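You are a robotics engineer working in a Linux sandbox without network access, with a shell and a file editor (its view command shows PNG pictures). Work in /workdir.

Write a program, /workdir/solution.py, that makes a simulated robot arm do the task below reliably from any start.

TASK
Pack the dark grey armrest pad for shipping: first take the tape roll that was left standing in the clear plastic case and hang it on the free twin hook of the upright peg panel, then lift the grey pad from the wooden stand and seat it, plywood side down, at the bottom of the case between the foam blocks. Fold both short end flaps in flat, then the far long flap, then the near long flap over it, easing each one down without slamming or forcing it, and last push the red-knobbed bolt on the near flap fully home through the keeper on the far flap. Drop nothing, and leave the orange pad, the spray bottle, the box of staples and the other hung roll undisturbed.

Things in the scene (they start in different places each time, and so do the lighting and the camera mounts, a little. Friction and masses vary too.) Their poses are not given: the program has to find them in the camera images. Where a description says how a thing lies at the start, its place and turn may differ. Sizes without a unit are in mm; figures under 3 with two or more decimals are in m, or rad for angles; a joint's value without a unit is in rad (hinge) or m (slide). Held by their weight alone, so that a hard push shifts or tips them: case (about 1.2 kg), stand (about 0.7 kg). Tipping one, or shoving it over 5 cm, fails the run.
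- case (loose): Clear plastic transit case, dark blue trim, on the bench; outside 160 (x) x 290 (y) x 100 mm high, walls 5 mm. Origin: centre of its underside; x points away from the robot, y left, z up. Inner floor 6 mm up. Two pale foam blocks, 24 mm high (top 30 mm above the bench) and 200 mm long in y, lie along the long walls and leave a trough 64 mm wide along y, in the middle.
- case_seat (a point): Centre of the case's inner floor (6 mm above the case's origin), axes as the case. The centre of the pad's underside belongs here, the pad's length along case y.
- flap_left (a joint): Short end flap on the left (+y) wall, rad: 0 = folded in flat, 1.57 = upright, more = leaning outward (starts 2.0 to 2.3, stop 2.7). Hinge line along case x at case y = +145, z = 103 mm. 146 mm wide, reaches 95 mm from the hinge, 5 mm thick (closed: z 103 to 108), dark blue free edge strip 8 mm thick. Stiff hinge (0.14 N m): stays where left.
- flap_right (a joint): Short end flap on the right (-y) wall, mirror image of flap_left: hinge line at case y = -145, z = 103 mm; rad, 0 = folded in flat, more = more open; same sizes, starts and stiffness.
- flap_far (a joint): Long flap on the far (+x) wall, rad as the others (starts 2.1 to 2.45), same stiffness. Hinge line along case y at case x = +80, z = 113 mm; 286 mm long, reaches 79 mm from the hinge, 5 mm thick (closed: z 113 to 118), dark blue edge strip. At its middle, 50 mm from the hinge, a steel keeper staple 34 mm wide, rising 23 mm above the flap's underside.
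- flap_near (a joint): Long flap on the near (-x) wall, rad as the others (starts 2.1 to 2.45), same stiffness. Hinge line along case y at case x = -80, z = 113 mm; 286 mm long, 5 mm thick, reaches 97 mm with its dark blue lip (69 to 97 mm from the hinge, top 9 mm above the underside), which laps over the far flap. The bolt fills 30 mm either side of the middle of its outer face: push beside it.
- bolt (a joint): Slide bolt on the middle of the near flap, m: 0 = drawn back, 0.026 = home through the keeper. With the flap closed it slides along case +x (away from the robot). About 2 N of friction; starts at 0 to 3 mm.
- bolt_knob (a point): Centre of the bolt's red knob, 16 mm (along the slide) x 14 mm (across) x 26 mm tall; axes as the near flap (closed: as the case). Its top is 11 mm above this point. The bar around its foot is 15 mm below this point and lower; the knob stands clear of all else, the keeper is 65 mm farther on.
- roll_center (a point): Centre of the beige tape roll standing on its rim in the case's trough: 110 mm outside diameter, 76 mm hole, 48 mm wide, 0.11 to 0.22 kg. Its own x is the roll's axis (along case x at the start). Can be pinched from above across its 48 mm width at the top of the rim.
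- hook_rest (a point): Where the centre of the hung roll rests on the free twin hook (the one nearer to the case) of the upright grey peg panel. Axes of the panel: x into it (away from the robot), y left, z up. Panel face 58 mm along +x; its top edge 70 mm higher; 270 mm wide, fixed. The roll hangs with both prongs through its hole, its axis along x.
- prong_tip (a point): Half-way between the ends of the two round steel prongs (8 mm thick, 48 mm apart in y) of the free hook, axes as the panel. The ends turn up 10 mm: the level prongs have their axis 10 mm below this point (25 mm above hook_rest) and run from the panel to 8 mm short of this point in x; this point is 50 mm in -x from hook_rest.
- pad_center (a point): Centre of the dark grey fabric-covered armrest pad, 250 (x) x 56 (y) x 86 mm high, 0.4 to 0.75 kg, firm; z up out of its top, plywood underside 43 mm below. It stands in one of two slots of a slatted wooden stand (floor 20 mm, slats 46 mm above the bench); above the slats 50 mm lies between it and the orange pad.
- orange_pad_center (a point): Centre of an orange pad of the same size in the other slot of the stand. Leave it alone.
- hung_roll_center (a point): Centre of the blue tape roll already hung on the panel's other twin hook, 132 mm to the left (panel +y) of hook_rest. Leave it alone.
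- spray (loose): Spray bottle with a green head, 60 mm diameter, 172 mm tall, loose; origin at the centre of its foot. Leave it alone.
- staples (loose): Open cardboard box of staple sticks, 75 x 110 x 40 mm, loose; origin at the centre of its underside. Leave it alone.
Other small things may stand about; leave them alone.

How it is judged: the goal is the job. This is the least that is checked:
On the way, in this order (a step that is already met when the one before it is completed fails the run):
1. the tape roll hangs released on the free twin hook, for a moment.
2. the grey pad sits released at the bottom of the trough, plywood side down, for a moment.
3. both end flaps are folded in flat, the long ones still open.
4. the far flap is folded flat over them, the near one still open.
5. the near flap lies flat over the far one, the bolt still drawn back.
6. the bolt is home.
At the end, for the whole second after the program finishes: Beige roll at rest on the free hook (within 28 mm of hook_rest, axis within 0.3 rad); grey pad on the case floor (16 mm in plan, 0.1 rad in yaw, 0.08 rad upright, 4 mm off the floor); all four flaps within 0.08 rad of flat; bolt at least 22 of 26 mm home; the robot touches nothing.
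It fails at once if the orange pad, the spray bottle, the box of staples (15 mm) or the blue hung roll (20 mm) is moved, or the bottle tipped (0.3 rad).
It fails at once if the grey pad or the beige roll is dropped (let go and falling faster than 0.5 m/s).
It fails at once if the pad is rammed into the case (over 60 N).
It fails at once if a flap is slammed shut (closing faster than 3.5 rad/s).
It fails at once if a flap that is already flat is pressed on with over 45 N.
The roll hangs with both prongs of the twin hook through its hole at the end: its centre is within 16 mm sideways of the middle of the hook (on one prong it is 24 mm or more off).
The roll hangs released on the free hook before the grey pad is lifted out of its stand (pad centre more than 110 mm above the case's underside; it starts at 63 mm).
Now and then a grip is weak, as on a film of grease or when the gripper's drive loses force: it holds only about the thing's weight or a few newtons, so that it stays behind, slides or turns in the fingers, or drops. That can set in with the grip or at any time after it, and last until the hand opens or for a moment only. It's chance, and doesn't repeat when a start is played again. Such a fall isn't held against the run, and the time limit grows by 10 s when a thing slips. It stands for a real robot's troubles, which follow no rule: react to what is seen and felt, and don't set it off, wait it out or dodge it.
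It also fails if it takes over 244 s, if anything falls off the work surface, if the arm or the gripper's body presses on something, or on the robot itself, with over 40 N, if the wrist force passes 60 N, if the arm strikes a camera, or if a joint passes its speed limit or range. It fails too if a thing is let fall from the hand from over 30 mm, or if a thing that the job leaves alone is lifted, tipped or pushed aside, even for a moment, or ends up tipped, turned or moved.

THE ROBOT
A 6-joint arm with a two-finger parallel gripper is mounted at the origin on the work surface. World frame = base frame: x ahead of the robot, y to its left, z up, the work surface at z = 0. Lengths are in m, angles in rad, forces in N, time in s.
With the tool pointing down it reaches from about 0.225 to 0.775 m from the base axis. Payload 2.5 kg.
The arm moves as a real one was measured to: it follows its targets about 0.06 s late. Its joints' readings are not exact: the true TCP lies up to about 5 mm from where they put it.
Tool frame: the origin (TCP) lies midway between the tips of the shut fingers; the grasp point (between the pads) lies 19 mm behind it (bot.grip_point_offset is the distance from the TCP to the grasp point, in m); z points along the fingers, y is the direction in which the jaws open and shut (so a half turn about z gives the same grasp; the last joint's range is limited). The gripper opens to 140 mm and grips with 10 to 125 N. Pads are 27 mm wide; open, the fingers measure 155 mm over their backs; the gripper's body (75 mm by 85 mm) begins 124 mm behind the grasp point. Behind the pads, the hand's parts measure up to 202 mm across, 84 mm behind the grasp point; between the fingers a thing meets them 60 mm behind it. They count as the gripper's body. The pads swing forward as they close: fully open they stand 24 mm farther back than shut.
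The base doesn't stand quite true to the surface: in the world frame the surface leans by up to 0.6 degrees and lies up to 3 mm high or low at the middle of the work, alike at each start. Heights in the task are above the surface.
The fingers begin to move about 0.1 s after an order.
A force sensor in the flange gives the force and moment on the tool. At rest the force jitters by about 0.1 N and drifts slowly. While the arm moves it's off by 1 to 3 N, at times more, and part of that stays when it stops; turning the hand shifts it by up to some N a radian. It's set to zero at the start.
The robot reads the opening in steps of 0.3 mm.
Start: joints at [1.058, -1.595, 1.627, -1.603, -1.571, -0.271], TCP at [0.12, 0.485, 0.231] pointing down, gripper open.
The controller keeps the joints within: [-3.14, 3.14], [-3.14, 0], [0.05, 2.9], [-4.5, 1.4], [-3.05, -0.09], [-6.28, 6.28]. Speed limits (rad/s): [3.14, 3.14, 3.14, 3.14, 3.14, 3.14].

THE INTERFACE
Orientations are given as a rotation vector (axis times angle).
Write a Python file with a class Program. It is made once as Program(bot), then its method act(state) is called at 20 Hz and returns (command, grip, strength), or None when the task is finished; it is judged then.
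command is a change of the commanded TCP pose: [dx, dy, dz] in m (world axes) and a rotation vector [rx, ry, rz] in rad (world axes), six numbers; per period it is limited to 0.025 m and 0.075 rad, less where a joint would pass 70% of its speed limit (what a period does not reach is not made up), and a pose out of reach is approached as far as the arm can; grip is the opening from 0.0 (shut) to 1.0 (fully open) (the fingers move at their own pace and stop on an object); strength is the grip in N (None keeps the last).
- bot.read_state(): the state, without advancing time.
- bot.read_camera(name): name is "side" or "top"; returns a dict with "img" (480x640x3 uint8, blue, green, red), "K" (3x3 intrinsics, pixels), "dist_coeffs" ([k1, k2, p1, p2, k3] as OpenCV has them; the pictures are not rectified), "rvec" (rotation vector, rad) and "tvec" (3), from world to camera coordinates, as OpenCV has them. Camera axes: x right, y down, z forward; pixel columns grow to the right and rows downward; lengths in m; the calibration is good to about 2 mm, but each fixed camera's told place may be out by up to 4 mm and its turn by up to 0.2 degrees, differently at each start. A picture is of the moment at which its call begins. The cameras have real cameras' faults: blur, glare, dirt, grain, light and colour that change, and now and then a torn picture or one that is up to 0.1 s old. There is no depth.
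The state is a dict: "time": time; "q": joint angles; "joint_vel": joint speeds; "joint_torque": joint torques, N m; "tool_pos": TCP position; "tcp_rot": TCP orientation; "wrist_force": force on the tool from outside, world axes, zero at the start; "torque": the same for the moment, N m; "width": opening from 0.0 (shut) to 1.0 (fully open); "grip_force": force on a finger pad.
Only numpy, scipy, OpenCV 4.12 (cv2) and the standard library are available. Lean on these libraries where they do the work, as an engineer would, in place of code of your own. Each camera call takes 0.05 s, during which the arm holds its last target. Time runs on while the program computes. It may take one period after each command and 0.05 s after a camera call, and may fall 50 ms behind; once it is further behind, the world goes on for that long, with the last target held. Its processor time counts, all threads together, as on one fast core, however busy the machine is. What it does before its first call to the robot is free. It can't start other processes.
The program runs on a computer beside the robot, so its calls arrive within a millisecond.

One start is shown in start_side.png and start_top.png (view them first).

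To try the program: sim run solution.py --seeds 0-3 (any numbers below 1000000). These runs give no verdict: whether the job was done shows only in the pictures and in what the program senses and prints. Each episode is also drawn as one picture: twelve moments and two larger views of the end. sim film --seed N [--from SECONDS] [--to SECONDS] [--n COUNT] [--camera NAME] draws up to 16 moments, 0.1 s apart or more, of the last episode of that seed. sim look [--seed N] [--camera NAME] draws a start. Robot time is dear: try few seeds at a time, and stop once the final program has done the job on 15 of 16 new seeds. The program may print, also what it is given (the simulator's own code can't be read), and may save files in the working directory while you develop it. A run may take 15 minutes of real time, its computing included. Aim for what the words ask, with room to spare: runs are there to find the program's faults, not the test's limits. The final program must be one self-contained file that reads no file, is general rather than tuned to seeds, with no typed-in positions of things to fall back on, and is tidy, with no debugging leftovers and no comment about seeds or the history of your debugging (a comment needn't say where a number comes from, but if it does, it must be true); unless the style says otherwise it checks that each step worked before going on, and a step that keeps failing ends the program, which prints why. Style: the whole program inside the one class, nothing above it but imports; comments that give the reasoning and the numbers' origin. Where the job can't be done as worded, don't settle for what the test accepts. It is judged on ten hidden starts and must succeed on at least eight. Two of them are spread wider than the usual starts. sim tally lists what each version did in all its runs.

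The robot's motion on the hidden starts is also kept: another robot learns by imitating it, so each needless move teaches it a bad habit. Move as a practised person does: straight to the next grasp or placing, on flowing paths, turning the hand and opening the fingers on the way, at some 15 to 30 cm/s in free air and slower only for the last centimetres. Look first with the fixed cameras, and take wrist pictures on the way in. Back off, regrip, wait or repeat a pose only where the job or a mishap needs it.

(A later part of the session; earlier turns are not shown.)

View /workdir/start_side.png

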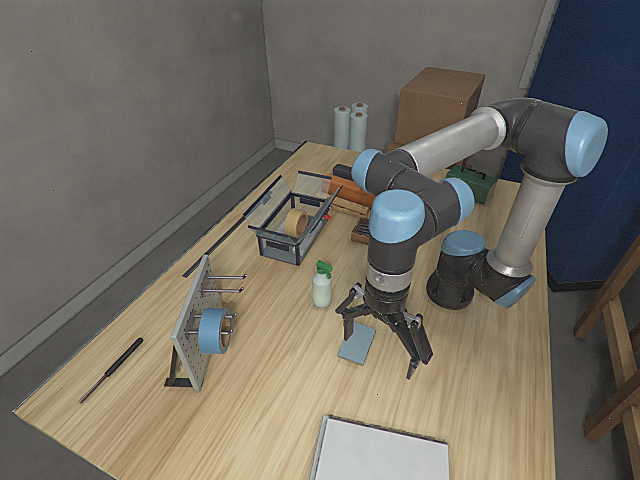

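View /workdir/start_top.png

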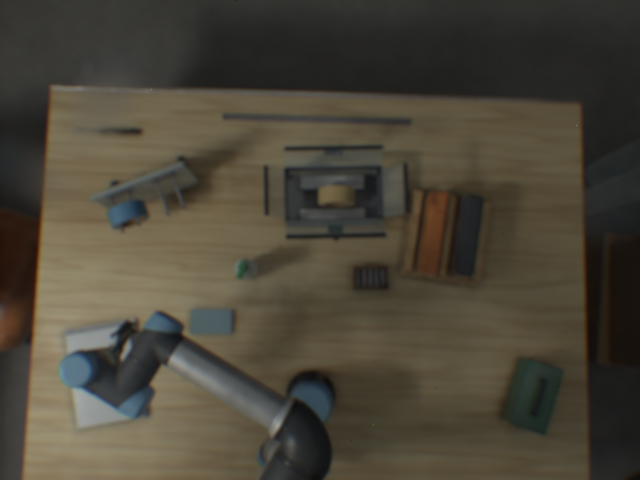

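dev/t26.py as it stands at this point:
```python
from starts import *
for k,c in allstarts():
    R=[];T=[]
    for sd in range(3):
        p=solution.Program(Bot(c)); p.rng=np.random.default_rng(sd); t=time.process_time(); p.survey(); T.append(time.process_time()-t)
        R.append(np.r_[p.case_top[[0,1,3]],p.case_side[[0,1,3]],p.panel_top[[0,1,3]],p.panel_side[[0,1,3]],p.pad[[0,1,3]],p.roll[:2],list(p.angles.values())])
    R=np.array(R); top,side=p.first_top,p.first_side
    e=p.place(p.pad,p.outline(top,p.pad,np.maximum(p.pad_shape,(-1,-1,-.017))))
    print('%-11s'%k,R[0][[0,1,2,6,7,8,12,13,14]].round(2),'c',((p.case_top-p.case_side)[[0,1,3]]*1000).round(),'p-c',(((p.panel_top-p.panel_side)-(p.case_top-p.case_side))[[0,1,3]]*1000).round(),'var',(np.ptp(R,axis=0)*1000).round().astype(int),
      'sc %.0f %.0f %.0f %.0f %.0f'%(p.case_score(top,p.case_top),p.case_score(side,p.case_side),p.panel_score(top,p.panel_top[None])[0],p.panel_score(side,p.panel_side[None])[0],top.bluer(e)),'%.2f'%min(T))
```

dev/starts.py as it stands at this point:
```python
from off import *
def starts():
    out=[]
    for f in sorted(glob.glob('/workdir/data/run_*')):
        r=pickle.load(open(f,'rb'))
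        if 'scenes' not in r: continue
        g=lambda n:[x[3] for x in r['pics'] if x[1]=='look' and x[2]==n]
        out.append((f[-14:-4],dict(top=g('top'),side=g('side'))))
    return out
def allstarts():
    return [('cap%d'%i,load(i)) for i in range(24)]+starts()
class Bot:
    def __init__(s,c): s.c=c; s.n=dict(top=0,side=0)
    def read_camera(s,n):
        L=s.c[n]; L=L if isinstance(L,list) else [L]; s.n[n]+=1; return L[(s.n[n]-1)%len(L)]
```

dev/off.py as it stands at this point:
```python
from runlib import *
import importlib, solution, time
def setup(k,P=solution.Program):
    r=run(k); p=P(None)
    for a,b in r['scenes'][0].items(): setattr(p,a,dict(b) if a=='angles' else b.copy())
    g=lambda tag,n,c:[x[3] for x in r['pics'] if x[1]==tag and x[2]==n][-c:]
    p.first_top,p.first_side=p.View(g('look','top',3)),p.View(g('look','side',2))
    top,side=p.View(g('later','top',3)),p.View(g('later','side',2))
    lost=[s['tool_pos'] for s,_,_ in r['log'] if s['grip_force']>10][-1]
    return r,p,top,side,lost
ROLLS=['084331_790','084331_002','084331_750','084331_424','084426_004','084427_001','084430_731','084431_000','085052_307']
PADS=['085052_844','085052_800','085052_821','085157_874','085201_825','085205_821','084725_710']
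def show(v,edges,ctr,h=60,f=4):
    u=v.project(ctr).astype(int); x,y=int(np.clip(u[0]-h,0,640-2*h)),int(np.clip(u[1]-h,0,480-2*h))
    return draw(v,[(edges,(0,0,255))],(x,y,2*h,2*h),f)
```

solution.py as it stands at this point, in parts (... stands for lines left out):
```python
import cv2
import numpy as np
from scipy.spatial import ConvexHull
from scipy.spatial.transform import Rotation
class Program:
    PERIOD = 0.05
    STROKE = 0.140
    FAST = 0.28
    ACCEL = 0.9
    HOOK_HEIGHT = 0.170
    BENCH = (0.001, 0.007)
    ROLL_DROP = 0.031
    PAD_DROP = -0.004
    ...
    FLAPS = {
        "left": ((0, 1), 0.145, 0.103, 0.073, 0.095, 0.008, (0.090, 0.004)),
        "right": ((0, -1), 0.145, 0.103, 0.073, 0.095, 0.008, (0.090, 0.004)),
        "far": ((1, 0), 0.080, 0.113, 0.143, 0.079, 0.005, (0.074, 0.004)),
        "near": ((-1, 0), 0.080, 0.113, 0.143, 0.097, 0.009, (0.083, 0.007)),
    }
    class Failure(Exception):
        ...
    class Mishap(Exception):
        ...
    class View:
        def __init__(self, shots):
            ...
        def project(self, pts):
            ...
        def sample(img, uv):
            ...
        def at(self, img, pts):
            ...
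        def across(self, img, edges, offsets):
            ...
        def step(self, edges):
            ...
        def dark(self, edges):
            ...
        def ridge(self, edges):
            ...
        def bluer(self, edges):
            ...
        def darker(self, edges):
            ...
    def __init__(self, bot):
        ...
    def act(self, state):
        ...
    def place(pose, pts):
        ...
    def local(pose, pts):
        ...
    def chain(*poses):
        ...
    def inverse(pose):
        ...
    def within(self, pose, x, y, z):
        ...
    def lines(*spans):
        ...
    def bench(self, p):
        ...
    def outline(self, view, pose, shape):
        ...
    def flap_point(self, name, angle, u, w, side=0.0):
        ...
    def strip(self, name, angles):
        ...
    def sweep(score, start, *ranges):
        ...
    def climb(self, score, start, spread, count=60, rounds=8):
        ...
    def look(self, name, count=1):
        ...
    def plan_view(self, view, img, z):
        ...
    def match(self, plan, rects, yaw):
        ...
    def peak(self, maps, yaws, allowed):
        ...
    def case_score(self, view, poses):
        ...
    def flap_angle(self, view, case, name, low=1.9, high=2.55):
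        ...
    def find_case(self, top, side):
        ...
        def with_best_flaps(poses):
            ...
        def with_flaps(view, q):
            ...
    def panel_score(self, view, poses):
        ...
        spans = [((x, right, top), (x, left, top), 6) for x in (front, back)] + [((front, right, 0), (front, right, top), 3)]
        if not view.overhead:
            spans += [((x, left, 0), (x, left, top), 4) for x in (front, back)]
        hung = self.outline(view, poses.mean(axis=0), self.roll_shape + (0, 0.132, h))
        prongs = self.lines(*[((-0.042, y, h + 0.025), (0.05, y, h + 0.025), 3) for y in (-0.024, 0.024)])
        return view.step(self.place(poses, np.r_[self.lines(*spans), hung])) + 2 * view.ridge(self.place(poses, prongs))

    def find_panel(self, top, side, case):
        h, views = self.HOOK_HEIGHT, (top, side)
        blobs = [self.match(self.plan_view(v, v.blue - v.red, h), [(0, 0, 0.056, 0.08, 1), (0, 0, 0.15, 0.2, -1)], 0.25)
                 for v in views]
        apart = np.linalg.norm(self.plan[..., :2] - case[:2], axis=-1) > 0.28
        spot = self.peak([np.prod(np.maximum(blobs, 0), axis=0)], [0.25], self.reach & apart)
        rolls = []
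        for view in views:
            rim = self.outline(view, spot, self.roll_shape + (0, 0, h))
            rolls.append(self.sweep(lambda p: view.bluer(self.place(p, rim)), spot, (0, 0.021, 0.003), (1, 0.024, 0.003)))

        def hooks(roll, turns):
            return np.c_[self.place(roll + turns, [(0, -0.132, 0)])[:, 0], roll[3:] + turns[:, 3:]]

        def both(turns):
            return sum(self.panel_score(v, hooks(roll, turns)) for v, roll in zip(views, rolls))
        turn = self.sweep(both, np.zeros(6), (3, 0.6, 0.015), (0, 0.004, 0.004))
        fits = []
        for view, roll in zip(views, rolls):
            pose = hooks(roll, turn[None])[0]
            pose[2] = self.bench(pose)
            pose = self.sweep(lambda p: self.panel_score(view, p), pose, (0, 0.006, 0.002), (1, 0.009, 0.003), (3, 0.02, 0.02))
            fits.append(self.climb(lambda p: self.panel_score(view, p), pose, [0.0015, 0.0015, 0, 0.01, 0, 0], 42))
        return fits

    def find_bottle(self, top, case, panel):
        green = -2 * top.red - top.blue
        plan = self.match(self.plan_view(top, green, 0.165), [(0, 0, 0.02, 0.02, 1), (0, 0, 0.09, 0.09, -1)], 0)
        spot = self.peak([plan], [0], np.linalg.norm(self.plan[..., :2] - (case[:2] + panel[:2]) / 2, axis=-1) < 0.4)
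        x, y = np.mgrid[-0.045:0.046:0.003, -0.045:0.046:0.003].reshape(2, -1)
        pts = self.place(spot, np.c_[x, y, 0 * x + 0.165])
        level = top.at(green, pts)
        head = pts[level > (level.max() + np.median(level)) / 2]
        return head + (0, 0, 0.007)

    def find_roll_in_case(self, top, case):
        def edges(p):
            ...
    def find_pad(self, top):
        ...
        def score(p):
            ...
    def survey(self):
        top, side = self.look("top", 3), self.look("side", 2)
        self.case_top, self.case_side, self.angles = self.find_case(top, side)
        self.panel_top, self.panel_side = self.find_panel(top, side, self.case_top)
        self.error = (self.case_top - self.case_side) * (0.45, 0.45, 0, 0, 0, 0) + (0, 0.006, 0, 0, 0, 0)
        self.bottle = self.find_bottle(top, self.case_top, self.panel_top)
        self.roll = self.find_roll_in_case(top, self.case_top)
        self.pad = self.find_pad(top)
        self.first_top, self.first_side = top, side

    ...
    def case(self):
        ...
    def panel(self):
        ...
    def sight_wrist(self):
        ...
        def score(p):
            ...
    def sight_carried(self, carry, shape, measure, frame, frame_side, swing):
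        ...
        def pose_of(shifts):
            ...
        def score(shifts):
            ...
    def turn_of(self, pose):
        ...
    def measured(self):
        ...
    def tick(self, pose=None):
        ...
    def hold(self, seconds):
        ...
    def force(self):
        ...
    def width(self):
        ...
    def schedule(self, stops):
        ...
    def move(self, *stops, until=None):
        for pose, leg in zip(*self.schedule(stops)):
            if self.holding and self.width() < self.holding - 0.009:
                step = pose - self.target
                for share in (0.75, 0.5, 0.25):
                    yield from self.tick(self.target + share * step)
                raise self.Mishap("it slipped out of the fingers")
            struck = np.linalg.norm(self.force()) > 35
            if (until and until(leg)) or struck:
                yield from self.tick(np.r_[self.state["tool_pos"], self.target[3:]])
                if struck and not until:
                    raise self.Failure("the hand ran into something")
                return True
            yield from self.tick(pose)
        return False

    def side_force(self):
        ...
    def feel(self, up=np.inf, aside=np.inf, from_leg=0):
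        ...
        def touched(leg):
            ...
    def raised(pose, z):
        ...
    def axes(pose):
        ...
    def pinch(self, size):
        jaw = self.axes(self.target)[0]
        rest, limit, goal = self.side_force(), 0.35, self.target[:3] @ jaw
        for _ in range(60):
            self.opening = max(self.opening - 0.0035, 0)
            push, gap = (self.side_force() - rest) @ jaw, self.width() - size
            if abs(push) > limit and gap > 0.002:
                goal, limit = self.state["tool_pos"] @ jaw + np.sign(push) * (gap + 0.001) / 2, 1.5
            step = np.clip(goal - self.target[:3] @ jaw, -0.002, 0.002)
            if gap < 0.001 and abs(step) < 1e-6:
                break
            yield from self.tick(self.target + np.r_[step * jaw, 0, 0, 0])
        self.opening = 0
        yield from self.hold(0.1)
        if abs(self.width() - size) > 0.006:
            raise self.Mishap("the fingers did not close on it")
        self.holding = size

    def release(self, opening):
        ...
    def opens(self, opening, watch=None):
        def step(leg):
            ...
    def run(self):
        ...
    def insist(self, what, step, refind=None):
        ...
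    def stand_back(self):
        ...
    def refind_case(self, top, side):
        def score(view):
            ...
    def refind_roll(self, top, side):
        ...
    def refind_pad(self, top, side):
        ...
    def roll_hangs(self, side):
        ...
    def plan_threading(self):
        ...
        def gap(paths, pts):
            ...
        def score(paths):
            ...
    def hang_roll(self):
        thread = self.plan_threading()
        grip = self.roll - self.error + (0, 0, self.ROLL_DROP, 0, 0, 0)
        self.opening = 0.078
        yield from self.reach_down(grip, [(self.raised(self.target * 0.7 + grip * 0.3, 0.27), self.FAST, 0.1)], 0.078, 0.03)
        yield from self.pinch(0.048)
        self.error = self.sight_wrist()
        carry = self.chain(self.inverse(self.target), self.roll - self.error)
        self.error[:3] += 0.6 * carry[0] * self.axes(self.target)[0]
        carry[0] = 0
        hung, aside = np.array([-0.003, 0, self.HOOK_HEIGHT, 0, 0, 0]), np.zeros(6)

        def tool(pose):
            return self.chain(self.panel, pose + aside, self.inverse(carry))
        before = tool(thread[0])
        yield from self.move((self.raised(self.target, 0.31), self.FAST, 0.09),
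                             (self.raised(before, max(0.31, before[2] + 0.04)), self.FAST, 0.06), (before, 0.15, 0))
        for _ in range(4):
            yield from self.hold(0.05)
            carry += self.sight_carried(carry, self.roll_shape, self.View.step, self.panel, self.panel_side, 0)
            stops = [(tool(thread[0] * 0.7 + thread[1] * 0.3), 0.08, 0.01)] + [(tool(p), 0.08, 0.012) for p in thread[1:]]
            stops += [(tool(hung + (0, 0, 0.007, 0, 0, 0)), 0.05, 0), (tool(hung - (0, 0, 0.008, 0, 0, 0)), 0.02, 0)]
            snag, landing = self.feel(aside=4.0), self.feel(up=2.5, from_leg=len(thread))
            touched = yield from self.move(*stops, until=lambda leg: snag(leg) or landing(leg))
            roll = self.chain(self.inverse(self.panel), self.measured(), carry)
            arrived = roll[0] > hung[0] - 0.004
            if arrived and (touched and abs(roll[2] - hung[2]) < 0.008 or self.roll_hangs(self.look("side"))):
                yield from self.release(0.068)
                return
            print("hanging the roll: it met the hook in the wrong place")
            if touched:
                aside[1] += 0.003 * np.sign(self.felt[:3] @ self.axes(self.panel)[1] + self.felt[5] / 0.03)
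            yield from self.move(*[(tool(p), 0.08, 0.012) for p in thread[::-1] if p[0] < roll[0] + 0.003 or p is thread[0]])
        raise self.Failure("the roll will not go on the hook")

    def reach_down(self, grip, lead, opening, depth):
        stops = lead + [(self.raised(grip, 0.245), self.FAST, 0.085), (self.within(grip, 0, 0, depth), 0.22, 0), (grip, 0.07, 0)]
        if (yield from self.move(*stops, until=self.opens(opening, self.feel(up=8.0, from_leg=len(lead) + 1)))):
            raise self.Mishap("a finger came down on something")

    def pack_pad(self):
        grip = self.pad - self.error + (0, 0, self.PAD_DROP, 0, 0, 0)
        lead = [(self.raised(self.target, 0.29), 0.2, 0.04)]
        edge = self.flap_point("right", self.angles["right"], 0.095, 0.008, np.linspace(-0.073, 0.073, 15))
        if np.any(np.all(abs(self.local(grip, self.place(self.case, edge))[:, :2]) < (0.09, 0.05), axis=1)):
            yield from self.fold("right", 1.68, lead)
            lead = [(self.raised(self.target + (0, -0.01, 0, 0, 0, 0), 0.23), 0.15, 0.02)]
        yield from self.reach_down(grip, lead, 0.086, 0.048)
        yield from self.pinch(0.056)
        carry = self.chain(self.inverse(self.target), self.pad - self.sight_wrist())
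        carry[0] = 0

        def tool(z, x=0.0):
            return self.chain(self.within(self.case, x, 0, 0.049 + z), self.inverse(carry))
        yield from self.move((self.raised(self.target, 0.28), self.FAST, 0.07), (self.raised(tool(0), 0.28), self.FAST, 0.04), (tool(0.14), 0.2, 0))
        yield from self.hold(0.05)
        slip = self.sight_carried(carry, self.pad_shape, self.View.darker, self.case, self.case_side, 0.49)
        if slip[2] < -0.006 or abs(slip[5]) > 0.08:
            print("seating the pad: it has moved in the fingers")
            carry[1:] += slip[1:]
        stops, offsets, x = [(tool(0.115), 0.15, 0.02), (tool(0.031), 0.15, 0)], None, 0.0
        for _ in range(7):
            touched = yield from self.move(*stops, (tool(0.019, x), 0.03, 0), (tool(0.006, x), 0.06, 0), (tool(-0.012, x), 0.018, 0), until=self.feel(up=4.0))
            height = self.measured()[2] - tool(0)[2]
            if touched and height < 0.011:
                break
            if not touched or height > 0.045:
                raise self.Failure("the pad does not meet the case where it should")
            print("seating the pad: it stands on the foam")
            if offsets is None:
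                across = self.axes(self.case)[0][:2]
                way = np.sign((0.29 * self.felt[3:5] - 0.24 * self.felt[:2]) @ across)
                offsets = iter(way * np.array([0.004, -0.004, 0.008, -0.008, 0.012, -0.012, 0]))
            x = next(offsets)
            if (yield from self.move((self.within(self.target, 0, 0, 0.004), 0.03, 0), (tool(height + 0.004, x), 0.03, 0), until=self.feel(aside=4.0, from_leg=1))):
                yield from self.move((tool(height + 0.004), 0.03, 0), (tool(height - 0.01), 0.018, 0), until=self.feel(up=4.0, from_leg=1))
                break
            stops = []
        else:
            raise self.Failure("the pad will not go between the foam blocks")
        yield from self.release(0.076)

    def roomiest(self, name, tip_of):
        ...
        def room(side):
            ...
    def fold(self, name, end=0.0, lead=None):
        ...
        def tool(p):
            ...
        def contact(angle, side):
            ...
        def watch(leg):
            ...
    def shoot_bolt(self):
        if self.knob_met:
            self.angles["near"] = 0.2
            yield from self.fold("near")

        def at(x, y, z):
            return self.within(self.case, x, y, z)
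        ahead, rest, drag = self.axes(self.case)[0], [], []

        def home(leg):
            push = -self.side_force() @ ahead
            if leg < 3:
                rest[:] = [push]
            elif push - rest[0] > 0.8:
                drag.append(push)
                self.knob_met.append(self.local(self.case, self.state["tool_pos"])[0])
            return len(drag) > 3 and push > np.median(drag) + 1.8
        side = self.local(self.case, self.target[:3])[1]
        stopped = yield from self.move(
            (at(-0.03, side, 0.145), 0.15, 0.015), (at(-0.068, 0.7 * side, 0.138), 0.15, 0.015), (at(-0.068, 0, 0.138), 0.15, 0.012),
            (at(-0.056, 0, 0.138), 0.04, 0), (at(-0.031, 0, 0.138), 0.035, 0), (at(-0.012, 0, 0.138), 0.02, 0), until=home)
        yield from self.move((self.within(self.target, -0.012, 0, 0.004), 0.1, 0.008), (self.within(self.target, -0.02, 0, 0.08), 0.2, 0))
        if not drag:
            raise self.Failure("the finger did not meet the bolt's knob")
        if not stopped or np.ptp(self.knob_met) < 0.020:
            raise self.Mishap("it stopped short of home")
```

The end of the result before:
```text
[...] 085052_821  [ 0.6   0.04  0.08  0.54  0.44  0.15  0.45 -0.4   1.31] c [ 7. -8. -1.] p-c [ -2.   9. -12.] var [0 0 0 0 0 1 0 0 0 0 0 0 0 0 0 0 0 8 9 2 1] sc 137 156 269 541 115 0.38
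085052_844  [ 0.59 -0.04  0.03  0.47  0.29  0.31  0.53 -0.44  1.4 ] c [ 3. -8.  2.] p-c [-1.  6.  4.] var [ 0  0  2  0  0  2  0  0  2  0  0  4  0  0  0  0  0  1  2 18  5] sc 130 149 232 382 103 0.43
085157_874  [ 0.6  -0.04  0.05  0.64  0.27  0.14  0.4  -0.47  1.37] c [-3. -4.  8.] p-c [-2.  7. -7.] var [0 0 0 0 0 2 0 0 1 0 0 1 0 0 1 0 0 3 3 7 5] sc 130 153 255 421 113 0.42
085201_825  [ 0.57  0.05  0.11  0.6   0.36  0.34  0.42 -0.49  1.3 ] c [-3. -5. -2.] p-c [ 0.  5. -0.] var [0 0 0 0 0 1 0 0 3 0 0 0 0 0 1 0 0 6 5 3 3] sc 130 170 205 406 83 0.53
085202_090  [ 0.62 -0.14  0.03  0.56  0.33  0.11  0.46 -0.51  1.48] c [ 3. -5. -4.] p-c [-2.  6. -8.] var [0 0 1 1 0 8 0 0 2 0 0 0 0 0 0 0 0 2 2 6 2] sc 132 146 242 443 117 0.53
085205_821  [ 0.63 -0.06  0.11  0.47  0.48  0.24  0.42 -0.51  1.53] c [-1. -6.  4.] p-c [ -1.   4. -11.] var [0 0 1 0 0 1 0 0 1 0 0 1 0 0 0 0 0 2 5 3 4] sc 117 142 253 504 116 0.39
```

```bash
cd /workdir && python3 - <<'E'
s=open('solution.py').read()
i=s.index("    def find_panel(self"); j=s.index("    def find_bottle")
s=s[:i]+'''    def find_panel(self, top, side):
        h, views = self.HOOK_HEIGHT, ((top, 0), (side, self.to_side - (0, 0.005, 0, 0, 0, 0)))
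        blobs = [self.match(self.plan_view(v, v.blue - v.red, h), [(0, 0, 0.056, 0.08, 1), (0, 0, 0.15, 0.2, -1)], 0.25)
                 for v in (top, side)]
        apart = np.linalg.norm(self.plan[..., :2] - self.case_top[:2], axis=-1) > 0.28
        roll = self.peak([np.prod(np.maximum(blobs, 0), axis=0)], [0.25], self.reach & apart)

        def blue_rim(rolls):
            return sum(v.bluer(self.place(rolls + shift, self.outline(v, roll, self.roll_shape + (0, 0, h))))
                       for v, shift in views)

        def hooks(rolls):
            return np.c_[self.place(rolls, [(0, -0.132, 0)])[:, 0], rolls[:, 3:]]

        def whole(rolls):
            return sum(self.panel_score(v, hooks(rolls) + shift) for v, shift in views)
        roll = self.sweep(blue_rim, roll, (0, 0.02, 0.004), (1, 0.024, 0.004))
        roll = self.sweep(whole, roll, (3, 0.6, 0.02), (0, 0.005, 0.005))
        roll = self.sweep(whole, roll, (3, 0.04, 0.02), (0, 0.012, 0.003), (1, 0.008, 0.004))
        fits = []
        for view, shift in views:
            pose = hooks(roll[None])[0] + shift
            pose[2] = self.bench(pose)
            pose = self.sweep(lambda p: self.panel_score(view, p), pose, (0, 0.006, 0.002), (1, 0.009, 0.003))
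            fits.append(self.climb(lambda p: self.panel_score(view, p), pose, [0.0015, 0.0015, 0, 0.012, 0, 0], 42))
        return fits

'''+s[j:]
s=s.replace('''        self.panel_top, self.panel_side = self.find_panel(top, side, self.case_top)
        self.error = (self.case_top - self.case_side) * (0.45, 0.45, 0, 0, 0, 0) + (0, 0.006, 0, 0, 0, 0)
''','''        self.to_side = (self.case_side - self.case_top) * (1, 1, 0, 0, 0, 0)
        self.error = (0, 0.006, 0, 0, 0, 0) - 0.45 * self.to_side
        self.panel_top, self.panel_side = self.find_panel(top, side)
''')
open('solution.py','w').write(s)
E
cd dev; python3 t26.py | cut -c1-12,68-
```

```text
cap0         c [ 8. -7.  2.] p-c [ 0.  9. -8.] var [0 0 0 0 0 3 0 0 1 0 0 0 0 0 0 0 0 4 4 3 3] sc 122 158 214 498 108 0.67
cap1         c [-1.  8.  3.] p-c [-1. -1. -9.] var [0 0 0 0 0 2 0 0 0 0 0 0 0 0 0 0 0 2 7 7 7] sc 136 163 206 438 101 0.63
cap2         c [-1. -5.  8.] p-c [  0.   3. -11.] var [0 0 1 0 1 1 0 0 1 0 0 0 0 0 0 0 0 2 2 7 5] sc 135 155 267 532 122 0.79
cap3         c [ -1. -10.  -3.] p-c [ 2.  7. -8.] var [ 0  0  1  0  0  2  0  0  0  0  0  0  0  0  2  0  0  4  4 15  9] sc 128 152 264 508 93 0.90
cap4         c [-3. -9. -2.] p-c [  2.   5. -13.] var [0 0 0 0 0 0 0 0 0 0 0 1 0 0 0 0 0 3 4 7 5] sc 134 146 264 545 119 0.68
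cap5         c [-3. -6. -2.] p-c [ 1.  6. -8.] var [0 0 1 0 0 1 0 0 0 0 0 0 0 0 0 0 0 1 2 7 6] sc 141 146 214 349 98 0.63
cap6         c [-4. -4.  6.] p-c [-1.  0. -4.] var [ 0  0  0  0  0  2  0  0  0  0  0  0  0  0  1  0  0  4  8 12  6] sc 137 158 226 452 109 0.69
cap7         c [-3. -6.  6.] p-c [ 0.  4. -5.] var [0 0 1 0 0 2 0 0 1 0 0 1 0 0 2 0 0 3 5 9 5] sc 130 154 241 434 124 0.78
cap8         c [ 1. -0.  1.] p-c [ 1.  5. -8.] var [ 0  0  1  0  0  0  0  0  1  0  0  0  0  0  1  0  0  3  3 11  5] sc 131 149 233 435 132 0.74
cap9         c [  7. -17.  -5.] p-c [ 0. 10. -9.] var [0 0 0 0 0 1 0 0 1 0 0 0 0 0 1 0 0 4 4 6 3] sc 131 145 222 412 98 0.84
cap10        c [  0. -14.   2.] p-c [  2.  10. -11.] var [ 1  0  0  0  0  3  0  0  1  0  0  0  0  0  1  0  0  9  7 13 11] sc 122 136 240 441 115 0.82
cap11        c [-11.  -5.   2.] p-c [ 0.  7. -9.] var [0 0 1 0 0 2 0 0 1 0 0 0 0 0 1 0 0 8 8 4 4] sc 122 151 167 425 72 0.93
cap12        c [-1. -5. -2.] p-c [  3.   3. -14.] var [ 0  0  1  0  0  2  0  0  1  0  0  0  0  0  2  0  0  3  4 12  4] sc 147 176 237 469 104 0.79
cap13        c [ 7. -5. -2.] p-c [-1.  6. -1.] var [0 0 0 0 0 1 0 0 1 0 0 0 0 0 1 0 0 2 4 6 4] sc 134 175 221 443 104 1.16
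cap14        c [-5. -1. -0.] p-c [ 1.  5. -8.] var [ 0  0  1  0  0  0  0  0  1  0  0  1  0  0  1  0  0  3  2 12  4] sc 134 158 234 482 97 1.33
cap15        c [ 3. -3. -2.] p-c [-2.  6. -4.] var [ 0  1  2  0  0  2  0  0  1  0  0  0  0  0  1  0  0 15 11  9  6] sc 143 136 241 382 108 0.68
cap16        c [ -9.  -4. -10.] p-c [ 4.  3. -1.] var [ 0  0  1  0  1  2  0  0  1  0  0  1  1  0  3  0  0  5 10  7  5] sc 130 150 220 372 112 0.81
cap17        c [-9.  5.  1.] p-c [-1.  4. -4.] var [ 0  0  0  0  0  0  0  0  2  0  0  2  0  0  0  0  0  0  2 10  7] sc 127 157 212 380 101 0.82
cap18        c [ 1. -8. -5.] p-c [-0.  5. -2.] var [0 0 1 0 0 1 0 0 1 0 0 0 0 0 2 0 0 1 2 9 3] sc 135 152 227 366 100 0.77
cap19        c [-5.  2. -0.] p-c [-0.  5. -3.] var [0 0 1 0 0 1 0 0 3 0 0 1 0 0 0 0 0 1 3 4 2] sc 133 166 252 466 116 0.69
cap20        c [-6. -6. -2.] p-c [ 2.  5. -4.] var [0 0 1 0 0 0 0 0 2 0 0 1 0 0 1 0 0 5 8 6 7] sc 128 148 270 503 121 0.73
cap21        c [12. -2.  1.] p-c [-2.  8. -9.] var [0 0 0 0 0 1 0 0 1 0 0 1 0 0 0 0 0 2 5 9 3] sc 132 141 250 423 121 0.69
cap22        c [ 1. -1. -1.] p-c [-0.  1. -7.] var [0 0 1 0 0 1 0 0 0 0 0 1 0 0 0 0 0 6 7 8 3] sc 136 158 216 384 90 1.00
cap23        c [  3. -11.  -3.] p-c [ 2.  8. -9.] var [0 0 1 0 0 1 0 0 1 0 0 0 0 0 2 0 0 6 6 6 5] sc 123 152 238 446 109 0.46
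084331_002   c [-4. -3.  9.] p-c [ -0.   1. -12.] var [0 0 0 0 0 1 0 0 2 0 0 0 0 0 1 0 0 1 4 3 3] sc 139 150 231 432 112 0.56
084331_424   c [  8. -13.  -1.] p-c [-0.  8.  1.] var [ 0  0  1  0  0  1  0  0  1  0  0  1  0  0  0  0  0 10  7  2  1] sc 126 160 221 442 119 0.66
084331_750   c [-9. -5. -4.] p-c [ 3.  6. -8.] var [ 0  0  0  0  0  1  0  0  0  0  0  0  0  0  1  0  0  7 10 15  8] sc 134 146 251 390 113 0.45
084331_790   c [-9.  9.  3.] p-c [ 2.  2. -5.] var [0 0 1 0 0 0 0 0 0 0 0 0 0 0 0 0 0 4 4 5 3] sc 138 152 270 482 124 0.62
084426_004   c [-2. -3. -2.] p-c [-1.  7.  3.] var [ 0  1  2  0  0  1  0  0  1  0  0  0  0  0  1  0  0 16 12  9  7] sc 125 148 242 414 107 0.60
084427_001   c [  3. -10.   3.] p-c [-1. 10. -8.] var [0 0 1 0 0 2 0 0 0 0 0 0 0 0 1 0 0 4 2 9 6] sc 130 144 251 442 128 0.61
084430_731   c [-9. -2.  5.] p-c [  1.   0. -11.] var [0 0 0 0 0 1 0 0 2 0 0 0 0 0 1 0 0 5 5 4 5] sc 148 175 245 492 112 0.64
084431_000   c [ 9. -1.  0.] p-c [-1.  6. -7.] var [0 0 1 0 0 0 0 0 1 0 0 0 0 0 1 0 0 4 5 8 6] sc 133 151 262 335 114 0.39
084725_140   c [ -1. -10.  -2.] p-c [  2.   7. -10.] var [ 1  0  1  0  0  1  0  0  0  0  0  1  0  0  0  0  0  5  3 19 10] sc 128 152 265 507 95 0.41
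084725_710   c [ 1. -1. -1.] p-c [-0.  1. -7.] var [0 0 1 0 0 1 0 0 1 0 0 0 0 0 2 0 0 6 9 6 5] sc 137 159 216 386 92 0.41
084725_757   c [ 1. -8. -6.] p-c [-0.  5. -2.] var [0 0 1 0 0 3 0 0 2 0 0 0 0 0 1 0 0 3 3 9 4] sc 134 152 227 366 100 0.42
084725_821   c [12. -3.  0.] p-c [-2.  8. -7.] var [0 0 0 0 0 1 0 0 0 0 0 1 0 0 1 0 0 2 4 6 3] sc 132 142 250 425 121 0.43
085052_307   c [  6. -10.   4.] p-c [ -1.  10. -10.] var [0 0 1 0 0 1 0 0 0 0 0 0 0 0 1 0 0 1 3 7 2] sc 134 140 232 413 126 0.41
085052_800   c [-6.  2.  3.] p-c [ 1.  6. -7.] var [0 0 0 0 0 1 0 0 2 0 0 1 0 0 2 0 0 3 1 8 5] sc 127 171 236 519 93 0.42
085052_821   c [ 7. -8. -1.] p-c [ -2.   9. -12.] var [0 0 0 0 0 1 0 0 1 0 0 1 0 0 0 0 0 8 9 2 1] sc 137 156 269 541 115 0.42
085052_844   c [ 3. -8.  2.] p-c [-2.  6.  0.] var [ 0  0  2  0  0  2  0  0  1  0  0  1  0  0  0  0  0  1  2 18  5] sc 130 149 232 383 103 0.43
085157_874   c [-3. -4.  8.] p-c [-2.  7. -7.] var [0 0 0 0 0 2 0 0 2 0 0 0 0 0 1 0 0 3 3 7 5] sc 130 153 255 422 113 0.41
085201_825   c [-3. -5. -2.] p-c [-0.  5. -2.] var [0 0 0 0 0 1 0 0 1 0 0 1 0 0 1 0 0 6 5 3 3] sc 130 170 205 406 83 0.41
085202_090   c [ 3. -5. -4.] p-c [-2.  6. -7.] var [0 0 1 1 0 8 0 0 3 0 0 0 0 0 0 0 0 2 2 6 2] sc 132 146 242 442 117 0.42
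085205_821   c [-1. -6.  4.] p-c [ -1.   3. -11.] var [0 0 1 0 0 1 0 0 1 0 0 0 0 0 0 0 0 2 5 3 4] sc 117 142 253 504 116 0.41
```

```bash
cd /workdir/dev && cat > t27.py <<'E'
from starts import *
seen=set()
for k,c in allstarts():
    p=solution.Program(Bot(c)); p.survey()
    key=tuple((p.pad[:2]*50).round())+tuple((p.case[:2]*50).round())
    if k[0]!='c' and k[:6]=='084725': continue
    E=lambda n,h:p.place(p.case_top,np.concatenate([p.flap_point(n,p.angles[n],u*p.FLAPS[n][4],0.008,np.linspace(-h,h,15)) for u in(1,.7,.4)]))
    pts=p.local(p.panel_top,np.r_[E('left',.073),E('near',.143)])-(0,0,.2)
    d=np.linalg.norm(np.maximum(np.c_[abs(pts[:,0]+.046)-.07,np.hypot(pts[:,1],pts[:,2])-.055],0),axis=1).min()
    q=abs(p.local(p.pad,E('right',.073)[:15]))[:,:2]; dp=np.max(q-(.028,.125),axis=1).min()
    rooms=[]
    for n in p.FLAPS:
        (ox,oy),_,_,_,reach,thick,_=p.FLAPS[n]; out=np.array([ox,oy,0.]); a=p.angles[n]
        s,r=p.roomiest(n,lambda s:p.flap_point(n,a,reach,thick,s)+out*((.0135 if oy else .007)+.018)-(0,0,.015+.022*(a-np.pi/2))); rooms+=[s*1000,r*1000]
    b=p.local(p.panel_top,p.bottle.mean(0)); bc=p.local(p.case_top,p.bottle.mean(0))
    top,side=p.first_top,p.first_side; A=np.arange(.1,2.72,.015)
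    full=[A[np.argmax(top.dark(p.place(p.case_top,p.strip(n,A)))+side.dark(p.place(p.case_side,p.strip(n,A))))]-p.angles[n] for n in p.FLAPS]
    wide=[p.flap_angle(top,p.case_top,n,1.75,2.72)-p.angles[n] for n in p.FLAPS]
    print('%-11s thread-flap %3.0f pad-flap %3.0f'%(k,d*1000,dp*1000),'rooms',np.array(rooms)[[0,1,6,7]].round(),'bottle',(p.bottle.mean(0)[:2]*1000).round(),(b[:2]*1000).round(),(bc[:2]*1000).round(),'r %.2f %.2f'%(np.hypot(*p.panel[:2]),np.hypot(*p.pad[:2])),np.round(full,2),np.round(wide,2))
E
python3 t27.py
```

```text
cap0        thread-flap 114 pad-flap 111 rooms [ 0. 51. 58. 53.] bottle [401. 232.] [-129. -212.] [-216.  133.] r 0.68 0.60 [-0.03  0.01 -0.    0.02] [ 0.    0.01 -0.   -0.01]
cap1        thread-flap  96 pad-flap 196 rooms [ 0. 40. 58. 98.] bottle [405. 256.] [ -87. -155.] [-138.  182.] r 0.61 0.68 [0.04 0.   0.   0.02] [-0.01  0.    0.    0.  ]
cap2        thread-flap 128 pad-flap 282 rooms [ 0. 77. 58. 67.] bottle [376. 146.] [-195. -197.] [-223.  155.] r 0.64 0.62 [ 0.01 -0.01 -0.    0.02] [-0.   -0.01 -0.    0.  ]
cap3        thread-flap 275 pad-flap   6 rooms [  0. 214.  58. 212.] bottle [361. 218.] [ -70. -203.] [-236.  292.] r 0.59 0.63 [-0.02  0.01 -0.01  0.02] [-0.    0.01 -0.01  0.  ]
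cap4        thread-flap 225 pad-flap 175 rooms [  0. 168.  58. 179.] bottle [365. 215.] [-154. -199.] [-200.  268.] r 0.65 0.61 [ 0.02 -0.   -0.01  0.01] [ 0.   -0.    0.01 -0.  ]
cap5        thread-flap  58 pad-flap 183 rooms [  0.  31.  58. 178.] bottle [388. 217.] [-175.   -6.] [-214.  266.] r 0.62 0.63 [-0.    0.    0.01  0.03] [-0.    0.   -0.01 -0.  ]
cap6        thread-flap 260 pad-flap  65 rooms [  0. 218.  58. 271.] bottle [337. 208.] [-202. -120.] [-221.  349.] r 0.62 0.64 [-0.02 -0.   -0.01  0.03] [-0.   -0.   -0.01 -0.  ]
cap7        thread-flap  65 pad-flap  98 rooms [ 0. 14. 58. 81.] bottle [397. 195.] [-126. -109.] [-190.  170.] r 0.60 0.61 [ 0.01 -0.    0.01  0.01] [-0.   -0.    0.01 -0.  ]
cap8        thread-flap 139 pad-flap 226 rooms [  0.  96.  58. 191.] bottle [377. 225.] [-240. -100.] [-226.  272.] r 0.70 0.63 [ 0.   -0.    0.    0.02] [ 0.   -0.    0.   -0.01]
cap9        thread-flap 161 pad-flap 130 rooms [  0. 124.  58. 228.] bottle [358. 191.] [-169.  -69.] [-212.  311.] r 0.58 0.59 [-0.01  0.01 -0.01  0.01] [ 0.   -0.01  0.01  0.01]
cap10       thread-flap 256 pad-flap 190 rooms [  0. 131.  58. 243.] bottle [399. 198.] [-170. -177.] [-135.  320.] r 0.66 0.71 [-0.01  0.01 -0.    0.01] [ 0.01  0.01 -0.   -0.  ]
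cap11       thread-flap 188 pad-flap 159 rooms [  0. 167.  58. 218.] bottle [322. 215.] [-230.  -86.] [-249.  295.] r 0.64 0.71 [ 0.01  0.   -0.01  0.03] [ 0.01 -0.01 -0.01  0.  ]
cap12       thread-flap 157 pad-flap 198 rooms [  0. 102.  58.  82.] bottle [359. 234.] [-179. -218.] [-235.  148.] r 0.68 0.62 [ 0.    0.01 -0.    0.02] [ 0.    0.01 -0.   -0.01]
cap13       thread-flap 130 pad-flap 168 rooms [  0.  80.  58. 137.] bottle [317. 179.] [-239. -140.] [-328.  139.] r 0.63 0.56 [-0.01  0.    0.    0.01] [ 0.    0.    0.   -0.01]
cap14       thread-flap 111 pad-flap 129 rooms [  0.  45.  58. 105.] bottle [382. 190.] [-105. -170.] [-217.  185.] r 0.59 0.70 [-0.01  0.01 -0.    0.02] [-0.01  0.01 -0.    0.  ]
cap15       thread-flap  31 pad-flap 164 rooms [  0.  17.  58. 114.] bottle [422. 195.] [-173.  -27.] [-184.  203.] r 0.64 0.59 [ 0.01 -0.01  0.    0.01] [-0.01  0.01  0.   -0.  ]
cap16       thread-flap 201 pad-flap  86 rooms [  0. 109.  58. 189.] bottle [405. 144.] [-195. -178.] [-141.  267.] r 0.65 0.63 [ 0.02  0.   -0.    0.03] [ 0.01  0.   -0.    0.  ]
cap17       thread-flap  28 pad-flap 270 rooms [-30.  26.  58. 116.] bottle [375. 221.] [-257.  -41.] [-210.  194.] r 0.70 0.67 [-0.01 -0.01  0.01  0.03] [0.   0.01 0.01 0.  ]
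cap18       thread-flap  91 pad-flap 174 rooms [  0.  48.  58. 150.] bottle [385. 203.] [-128.  -49.] [-258.  213.] r 0.57 0.71 [ 0.01 -0.    0.01  0.01] [ 0.01 -0.    0.01 -0.  ]
cap19       thread-flap  86 pad-flap 122 rooms [  0.  52.  58. 109.] bottle [347. 224.] [-220. -113.] [-234.  180.] r 0.66 0.52 [-0.02  0.   -0.01  0.02] [-0.  0.  0.  0.]
cap20       thread-flap 176 pad-flap 160 rooms [  0. 118.  58. 149.] bottle [392. 175.] [ -86. -177.] [-168.  233.] r 0.58 0.66 [ 0.01 -0.    0.    0.03] [ 0.01 -0.    0.   -0.  ]
cap21       thread-flap 184 pad-flap 182 rooms [  0. 139.  58. 259.] bottle [374. 236.] [-83. -43.] [-285.  314.] r 0.53 0.59 [-0.01 -0.   -0.    0.01] [ 0.   -0.   -0.    0.01]
cap22       thread-flap 190 pad-flap 146 rooms [  0. 127.  58. 254.] bottle [363. 240.] [-65. -82.] [-182.  343.] r 0.53 0.68 [ 0.03  0.   -0.01  0.02] [ 0.    0.   -0.01  0.01]
cap23       thread-flap 195 pad-flap 139 rooms [  0. 142.  58. 168.] bottle [361. 200.] [-124. -166.] [-296.  212.] r 0.59 0.63 [-0.01 -0.   -0.01  0.02] [ 0. -0.  0.  0.]
084331_002  thread-flap 128 pad-flap  38 rooms [  0.  73.  58. 169.] bottle [387. 210.] [-36. -97.] [-190.  255.] r 0.51 0.59 [ 0.   -0.   -0.    0.03] [ 0. -0. -0. -0.]
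084331_424  thread-flap  44 pad-flap 279 rooms [-55.   8.  58.  65.] bottle [361. 211.] [-239. -153.] [-225.  115.] r 0.69 0.61 [-0.01 -0.   -0.    0.02] [ 0.   -0.   -0.   -0.01]
084331_750  thread-flap 214 pad-flap  74 rooms [  0. 154.  58. 223.] bottle [334. 191.] [-151. -138.] [-257.  299.] r 0.58 0.70 [ 0.01 -0.01 -0.01  0.03] [ 0.01 -0.01  0.    0.  ]
084331_790  thread-flap 171 pad-flap 112 rooms [  0. 122.  58. 163.] bottle [338. 205.] [-212. -136.] [-283.  219.] r 0.63 0.62 [ 0.01  0.   -0.    0.01] [-0.  0. -0. -0.]
084426_004  thread-flap  46 pad-flap 160 rooms [  0.  13.  58. 149.] bottle [408. 217.] [-184.  -17.] [-248.  207.] r 0.65 0.65 [-0.04  0.01 -0.    0.01] [-0.01  0.01 -0.    0.01]
084427_001  thread-flap  81 pad-flap 209 rooms [  0.  64.  58. 134.] bottle [359. 202.] [-265.  -72.] [-200.  216.] r 0.68 0.65 [-0.02 -0.01 -0.01  0.02] [ 0.01  0.01 -0.01  0.  ]
084430_731  thread-flap 130 pad-flap 186 rooms [ 0. 79. 58. 38.] bottle [369. 177.] [-214. -245.] [-250.   83.] r 0.69 0.65 [0.01 0.   0.   0.01] [-0.01  0.    0.   -0.  ]
084431_000  thread-flap  13 pad-flap 207 rooms [-55.  31.  58.  98.] bottle [384. 204.] [-239.  -38.] [-180.  182.] r 0.67 0.69 [-0.01  0.   -0.01  0.02] [ 0.    0.   -0.01  0.01]
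085052_307  thread-flap 234 pad-flap  93 rooms [  0. 170.  58. 135.] bottle [398. 193.] [-106. -256.] [-234.  216.] r 0.66 0.68 [-0.03  0.01  0.    0.  ] [0.   0.01 0.   0.  ]
085052_800  thread-flap  83 pad-flap 173 rooms [ 0. 40. 58. 43.] bottle [330. 236.] [-202. -165.] [-226.  123.] r 0.66 0.56 [-0.01  0.    0.01  0.04] [ 0.    0.   -0.01 -0.01]
085052_821  thread-flap 141 pad-flap 215 rooms [ 0. 81. 58. 89.] bottle [341. 187.] [-238. -220.] [-247.  168.] r 0.70 0.60 [-0.01 -0.01 -0.01 -0.  ] [ 0.   -0.01  0.01 -0.  ]
085052_844  thread-flap  85 pad-flap 161 rooms [  0.  32.  58. 167.] bottle [349. 190.] [-145.  -58.] [-231.  238.] r 0.55 0.69 [-0.04 -0.    0.01  0.03] [-0.01 -0.   -0.   -0.  ]
085157_874  thread-flap  36 pad-flap 213 rooms [-30.  27.  58. 175.] bottle [323. 188.] [-330.  -32.] [-261.  247.] r 0.70 0.62 [-0.02 -0.   -0.01  0.01] [-0.01 -0.    0.    0.01]
085201_825  thread-flap  35 pad-flap 330 rooms [  0.  30.  58. 107.] bottle [335. 211.] [-296.  -52.] [-221.  188.] r 0.69 0.65 [-0.01  0.   -0.01  0.02] [ 0.01  0.   -0.01 -0.01]
085202_090  thread-flap 197 pad-flap 152 rooms [  0. 138.  58. 256.] bottle [355. 194.] [-219. -107.] [-256.  339.] r 0.64 0.69 [-0.01 -0.01  0.01  0.02] [ 0.   -0.01 -0.01 -0.01]
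085205_821  thread-flap 302 pad-flap 218 rooms [  0. 189.  58. 190.] bottle [381. 185.] [-152. -268.] [-214.  274.] r 0.67 0.66 [ 0.   -0.    0.    0.01] [ 0.   -0.    0.    0.01]
```

```bash
cd /workdir && cp solution.py dev/solution_draft.py && cat > solution.py <<'E'
import cv2
import numpy as np
from scipy.spatial import ConvexHull
from scipy.spatial.transform import Rotation


class Program:
    """Hangs the tape roll, seats the grey pad in the case, folds the four flaps and pushes the bolt home.

    Things are found by fitting their outlines, of the sizes the task gives, to the two fixed cameras' pictures.
    That is good to a few mm; touch does the rest: it centres each pinch and ends every placing and push.

    A pose is [x, y, z, yaw, pitch, roll]. The hand's pose is that of the TCP, with x along the jaws' travel and
    z up the fingers, so all angles are zero when it points down. The steps of the job are generators that yield
    one command per period. Lengths are in m.
    """

    PERIOD = 0.05
    STROKE = 0.140
    GRIP = 30.0             # N; four times the weight of the heaviest pad
    FAST = 0.28             # m/s in free air
    ACCEL = 0.9             # m/s^2; adds less than a tenth to the load on the grip
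    HOOK_HEIGHT = 0.170     # hook_rest above the bench, a measured size of the panel
    BENCH = (0.001, 0.007)  # the bench's height at y = 0 and its slope along y, measured by touch
    # The hand's pose on the thing. On the roll the fingertips end above the prongs on which it will hang;
    # on the pad they reach just past its centre, which keeps them above the slats and the foam.
    ROLL_HOLD = (0, 0, 0.031, 0, 0, 0)
    PAD_HOLD = (0, 0, -0.004, 0, 0, 0)
    # Outward direction, hinge line (offset, height), half length, reach, thickness at the free edge,
    # and the middle of the dark edge strip (from the hinge, above the underside).
    FLAPS = {
        "left": ((0, 1), 0.145, 0.103, 0.073, 0.095, 0.008, (0.090, 0.004)),
        "right": ((0, -1), 0.145, 0.103, 0.073, 0.095, 0.008, (0.090, 0.004)),
        "far": ((1, 0), 0.080, 0.113, 0.143, 0.079, 0.005, (0.074, 0.004)),
        "near": ((-1, 0), 0.080, 0.113, 0.143, 0.097, 0.009, (0.083, 0.007)),
    }

    class Mishap(Exception):
        """A step went wrong in a way that a fresh look and another try may mend."""

    class Failure(Exception):
        """The job cannot go on."""

    class View:
        """One camera's picture, with measures of how well a model's edges lie on it.

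        Edges are 3D points, two per straight piece; leading axes hold many trial poses at once. The measures
        level off with contrast, so a long faint edge outweighs a short glaring one.
        """

        def __init__(self, shots):
            cam = shots[0]
            img = sum(s["img"].astype(np.float32) for s in shots) / len(shots)
            if np.any(cam["dist_coeffs"]):
                img = cv2.undistort(img, cam["K"], cam["dist_coeffs"])
            rot = cv2.Rodrigues(cam["rvec"])[0]
            self.matrix = cam["K"] @ np.c_[rot, cam["tvec"]]
            self.eye = -rot.T @ cam["tvec"]
            self.overhead = rot[2, 2] < -0.9
            if self.overhead:
                # This lens draws blue 0.4 % smaller and red 0.4 % larger than green, which shifts coloured edges.
                zooms = [cv2.getRotationMatrix2D((319.5, 239.5), 0, k) for k in (1.004, 1.0, 0.996)]
                img = cv2.merge([cv2.warpAffine(plane, zoom, (640, 480), borderMode=cv2.BORDER_REPLICATE)
                                 for plane, zoom in zip(cv2.split(img), zooms)])
            # Dividing by the bench's colour takes out the strength and the tint of the light.
            x, y = np.mgrid[0.25:0.75:20j, -0.5:0.5:40j].reshape(2, -1)
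            wood = np.median(self.at(img, np.c_[x, y, 0 * x]), axis=0)
            img = cv2.GaussianBlur(cv2.transform(img, np.diag(1 / wood)), (0, 0), 0.7)
            self.light = cv2.transform(img, np.array([[0, 0.5, 0.5]]))
            self.colour = cv2.transform(img, np.array([[0.33, 0.33, 0.33], [1.3, 0, -1.3], [-0.7, 1.4, -0.7]]))
            # Log ratios hardly change in shadow. Beside the wood, all that is grey or blue is high in `blue`.
            b, g, r = cv2.split(cv2.log(img + 0.05))
            self.blue, self.red = b - r, r - g

        def project(self, pts):
            h = pts @ self.matrix[:, :3].T + self.matrix[:, 3]
            return h[..., :2] / h[..., 2:]

        @staticmethod
        def sample(img, uv):
            # cv2.remap limits the sides of its map, so the points are laid out in rows.
            n = uv.size // 2
            rows = np.zeros((n // 1024 + 1, 1024, 2), np.float32)
            rows.reshape(-1, 2)[:n] = uv.reshape(-1, 2)
            out = cv2.remap(img, rows, None, cv2.INTER_LINEAR, borderMode=cv2.BORDER_REPLICATE)
            return out.reshape(rows.size // 2, -1)[:n].reshape(uv.shape[:-1] + img.shape[2:])

        def at(self, img, pts):
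            return self.sample(img, self.project(pts))

        def across(self, img, edges, offsets):
            """The mean of img along each piece at the given pixel offsets beside it, and the pieces' lengths."""
            uv = self.project(edges).astype(np.float32)
            start, along = uv[..., ::2, :], uv[..., 1::2, :] - uv[..., ::2, :]
            length = np.hypot(along[..., 0], along[..., 1]) + 1e-6
            normal = along[..., ::-1] * np.float32([1, -1]) / length[..., None]
            pts = np.stack([start + t * along for t in (0.125, 0.375, 0.625, 0.875)])
            return [self.sample(img, pts + k * normal).mean(axis=0) for k in offsets], length

        def step(self, edges):
            """Any change of colour across the edges."""
            (a, b), length = self.across(self.colour, edges, (-1.0, 1.0))
            return (length * np.sqrt(np.linalg.norm(a - b, axis=-1) + 0.02)).sum(-1)

        def dark(self, edges):
            """Thin lines darker than both sides: the case's trim."""
            (a, mid, b), length = self.across(self.light, edges, (-3.0, 0.0, 3.0))
            a, b = np.maximum(a - mid, 1e-4), np.maximum(b - mid, 1e-4)
            return (length * np.sqrt(2 * a * b / (a + b) + 0.02)).sum(-1)

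        def ridge(self, edges):
            """Thin lines unlike both sides: the steel prongs, which may be bright or dark."""
            (a, mid, b), length = self.across(self.colour, edges, (-2.5, 0.0, 2.5))
            both = np.maximum(((a - mid) * (b - mid)).sum(-1), 0)
            return (length * np.sqrt(np.sqrt(both) + 0.02)).sum(-1)

        def bluer(self, edges):
            """An outline that is bluer inside than outside."""
            (out, inside), length = self.across(self.blue, edges, (1.5, -1.5))
            return (length * np.tanh((inside - out) / 0.4)).sum(-1)

        def darker(self, edges):
            """An outline that is darker inside than outside."""
            (out, inside), length = self.across(self.light, edges, (1.0, -1.0))
            return (length * np.tanh((out - inside) / 0.4)).sum(-1)

    def __init__(self, bot):
        cv2.setNumThreads(1)
        self.bot = bot
        self.rng = np.random.default_rng(0)
        self.down = Rotation.from_matrix([[0, 1, 0], [1, 0, 0], [0, 0, -1]])
        # Points whose hull is the thing. The roll's axis is x. The pad's length is y, as it will lie in the case;
        # its top is rounded by about 16 mm and its corners by about 10.
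        turn = np.arange(24) * np.pi / 12
        self.roll_shape = np.array([(x, 0.055 * np.cos(a), 0.055 * np.sin(a)) for x in (-0.024, 0.024) for a in turn])
        ball = np.mgrid[0:3, 0:3, 0:3].reshape(3, -1).T[1:]
        ball = ball / np.linalg.norm(ball, axis=1, keepdims=True)
        corner = np.r_[(0.012, 0.109, 0.027) + 0.016 * ball, (0.018, 0.115, -0.033) + (0.01, 0.01, 0) * ball]
        self.pad_shape = np.concatenate([corner * (i, j, 1) for i in (-1, 1) for j in (-1, 1)])
        # A grid over the bench for the coarse searches, and the part of it in front of the arm.
        self.cell = 0.008
        x, y = np.mgrid[0.15:0.95:self.cell, -0.8:0.8:self.cell]
        self.plan = np.dstack([x, y, 0 * x])
        self.work_area = (np.hypot(x, y) < 0.88) & (x > 0.27) & (x < 0.8) & (abs(y) < 0.72)
        self.opening = self.STROKE
        self.holding = None                         # width of the thing in the hand
        self.roll_grip = (self.ROLL_HOLD, 0.048)
        self.felt = np.zeros(6)
        self.knob_met = []                          # where the finger has felt the bolt's knob
        self.job = self.run()

    def act(self, state):
        self.state = state
        try:
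            return next(self.job, None)
        except self.Failure as why:
            print("Stopped:", why)
            return None

    # ------------------------------------------------------------------ geometry

    @staticmethod
    def place(pose, pts):
        """Points given in the frame of a pose (or of each of many), in the world."""
        pose, pts = np.asarray(pose, float), np.asarray(pts, float)
        rot = Rotation.from_euler("ZYX", pose[..., 3:6]).as_matrix()
        return pts @ rot.swapaxes(-1, -2) + (pose[:3] if pose.ndim == 1 else pose[:, None, :3])

    @staticmethod
    def local(pose, pts):
        return Rotation.from_euler("ZYX", pose[3:6]).inv().apply(np.asarray(pts) - pose[:3])

    @staticmethod
    def axes(pose):
        return Rotation.from_euler("ZYX", pose[3:6]).as_matrix().T

    @staticmethod
    def chain(*poses):
        pos, rot = np.zeros(3), Rotation.identity()
        for pose in poses:
            pos, rot = pos + rot.apply(pose[:3]), rot * Rotation.from_euler("ZYX", pose[3:6])
        return np.r_[pos, rot.as_euler("ZYX")]

    @staticmethod
    def inverse(pose):
        back = Rotation.from_euler("ZYX", pose[3:6]).inv()
        return np.r_[-back.apply(pose[:3]), back.as_euler("ZYX")]

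    @staticmethod
    def raised(pose, z):
        return np.r_[pose[:2], z, pose[3:6]]

    def within(self, pose, x, y, z):
        """The pose moved along its own axes."""
        return np.r_[self.place(pose, (x, y, z)), pose[3:6]]

    @staticmethod
    def lines(*spans):
        """Edges from spans (start, end, number of pieces)."""
        return np.concatenate([np.repeat(np.linspace(a, b, n + 1), 2, axis=0)[1:-1] for a, b, n in spans])

    def outline(self, view, pose, shape):
        """The edges of a convex shape that make its silhouette at about this pose, in pieces of up to 8 pixels."""
        uv = view.project(self.place(pose, shape))
        hull = ConvexHull(uv).vertices
        return self.lines(*[(shape[i], shape[j], 1 + int(np.linalg.norm(uv[i] - uv[j]) / 8))
                            for i, j in zip(hull, np.roll(hull, -1))])

    def bench(self, p):
        return self.BENCH[0] + self.BENCH[1] * p[1]

    def flap_point(self, name, angle, u, w, side=0.0):
        """In the case's frame, the point u from a flap's hinge, w above its underside and `side` along the hinge."""
        (ox, oy), hinge, height = self.FLAPS[name][:3]
        out = hinge - u * np.cos(angle) + w * np.sin(angle)
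        z = height + u * np.sin(angle) + w * np.cos(angle)
        return np.stack(np.broadcast_arrays(ox * out + abs(oy) * side, oy * out + abs(ox) * side, z), axis=-1)

    def strip(self, name, angles):
        half, (u, w) = self.FLAPS[name][3], self.FLAPS[name][6]
        return self.flap_point(name, np.asarray(angles)[..., None], u, w, self.lines((-half, half, 6)))

    def flap_cloud(self, name):
        """Points on a flap and on the wall below it."""
        half, reach = self.FLAPS[name][3:5]
        u, side = np.mgrid[0:reach:10j, -half:half:25j].reshape(2, -1)
        return self.place(self.case_top, np.r_[self.flap_point(name, self.angles[name], u, 0.004, side),
                                               self.flap_point(name, -np.pi / 2, u, 0, side)])

    def surroundings(self):
        """Points on the tall things around the case: the panel, its prongs, the blue roll and the bottle."""
        h = self.HOOK_HEIGHT
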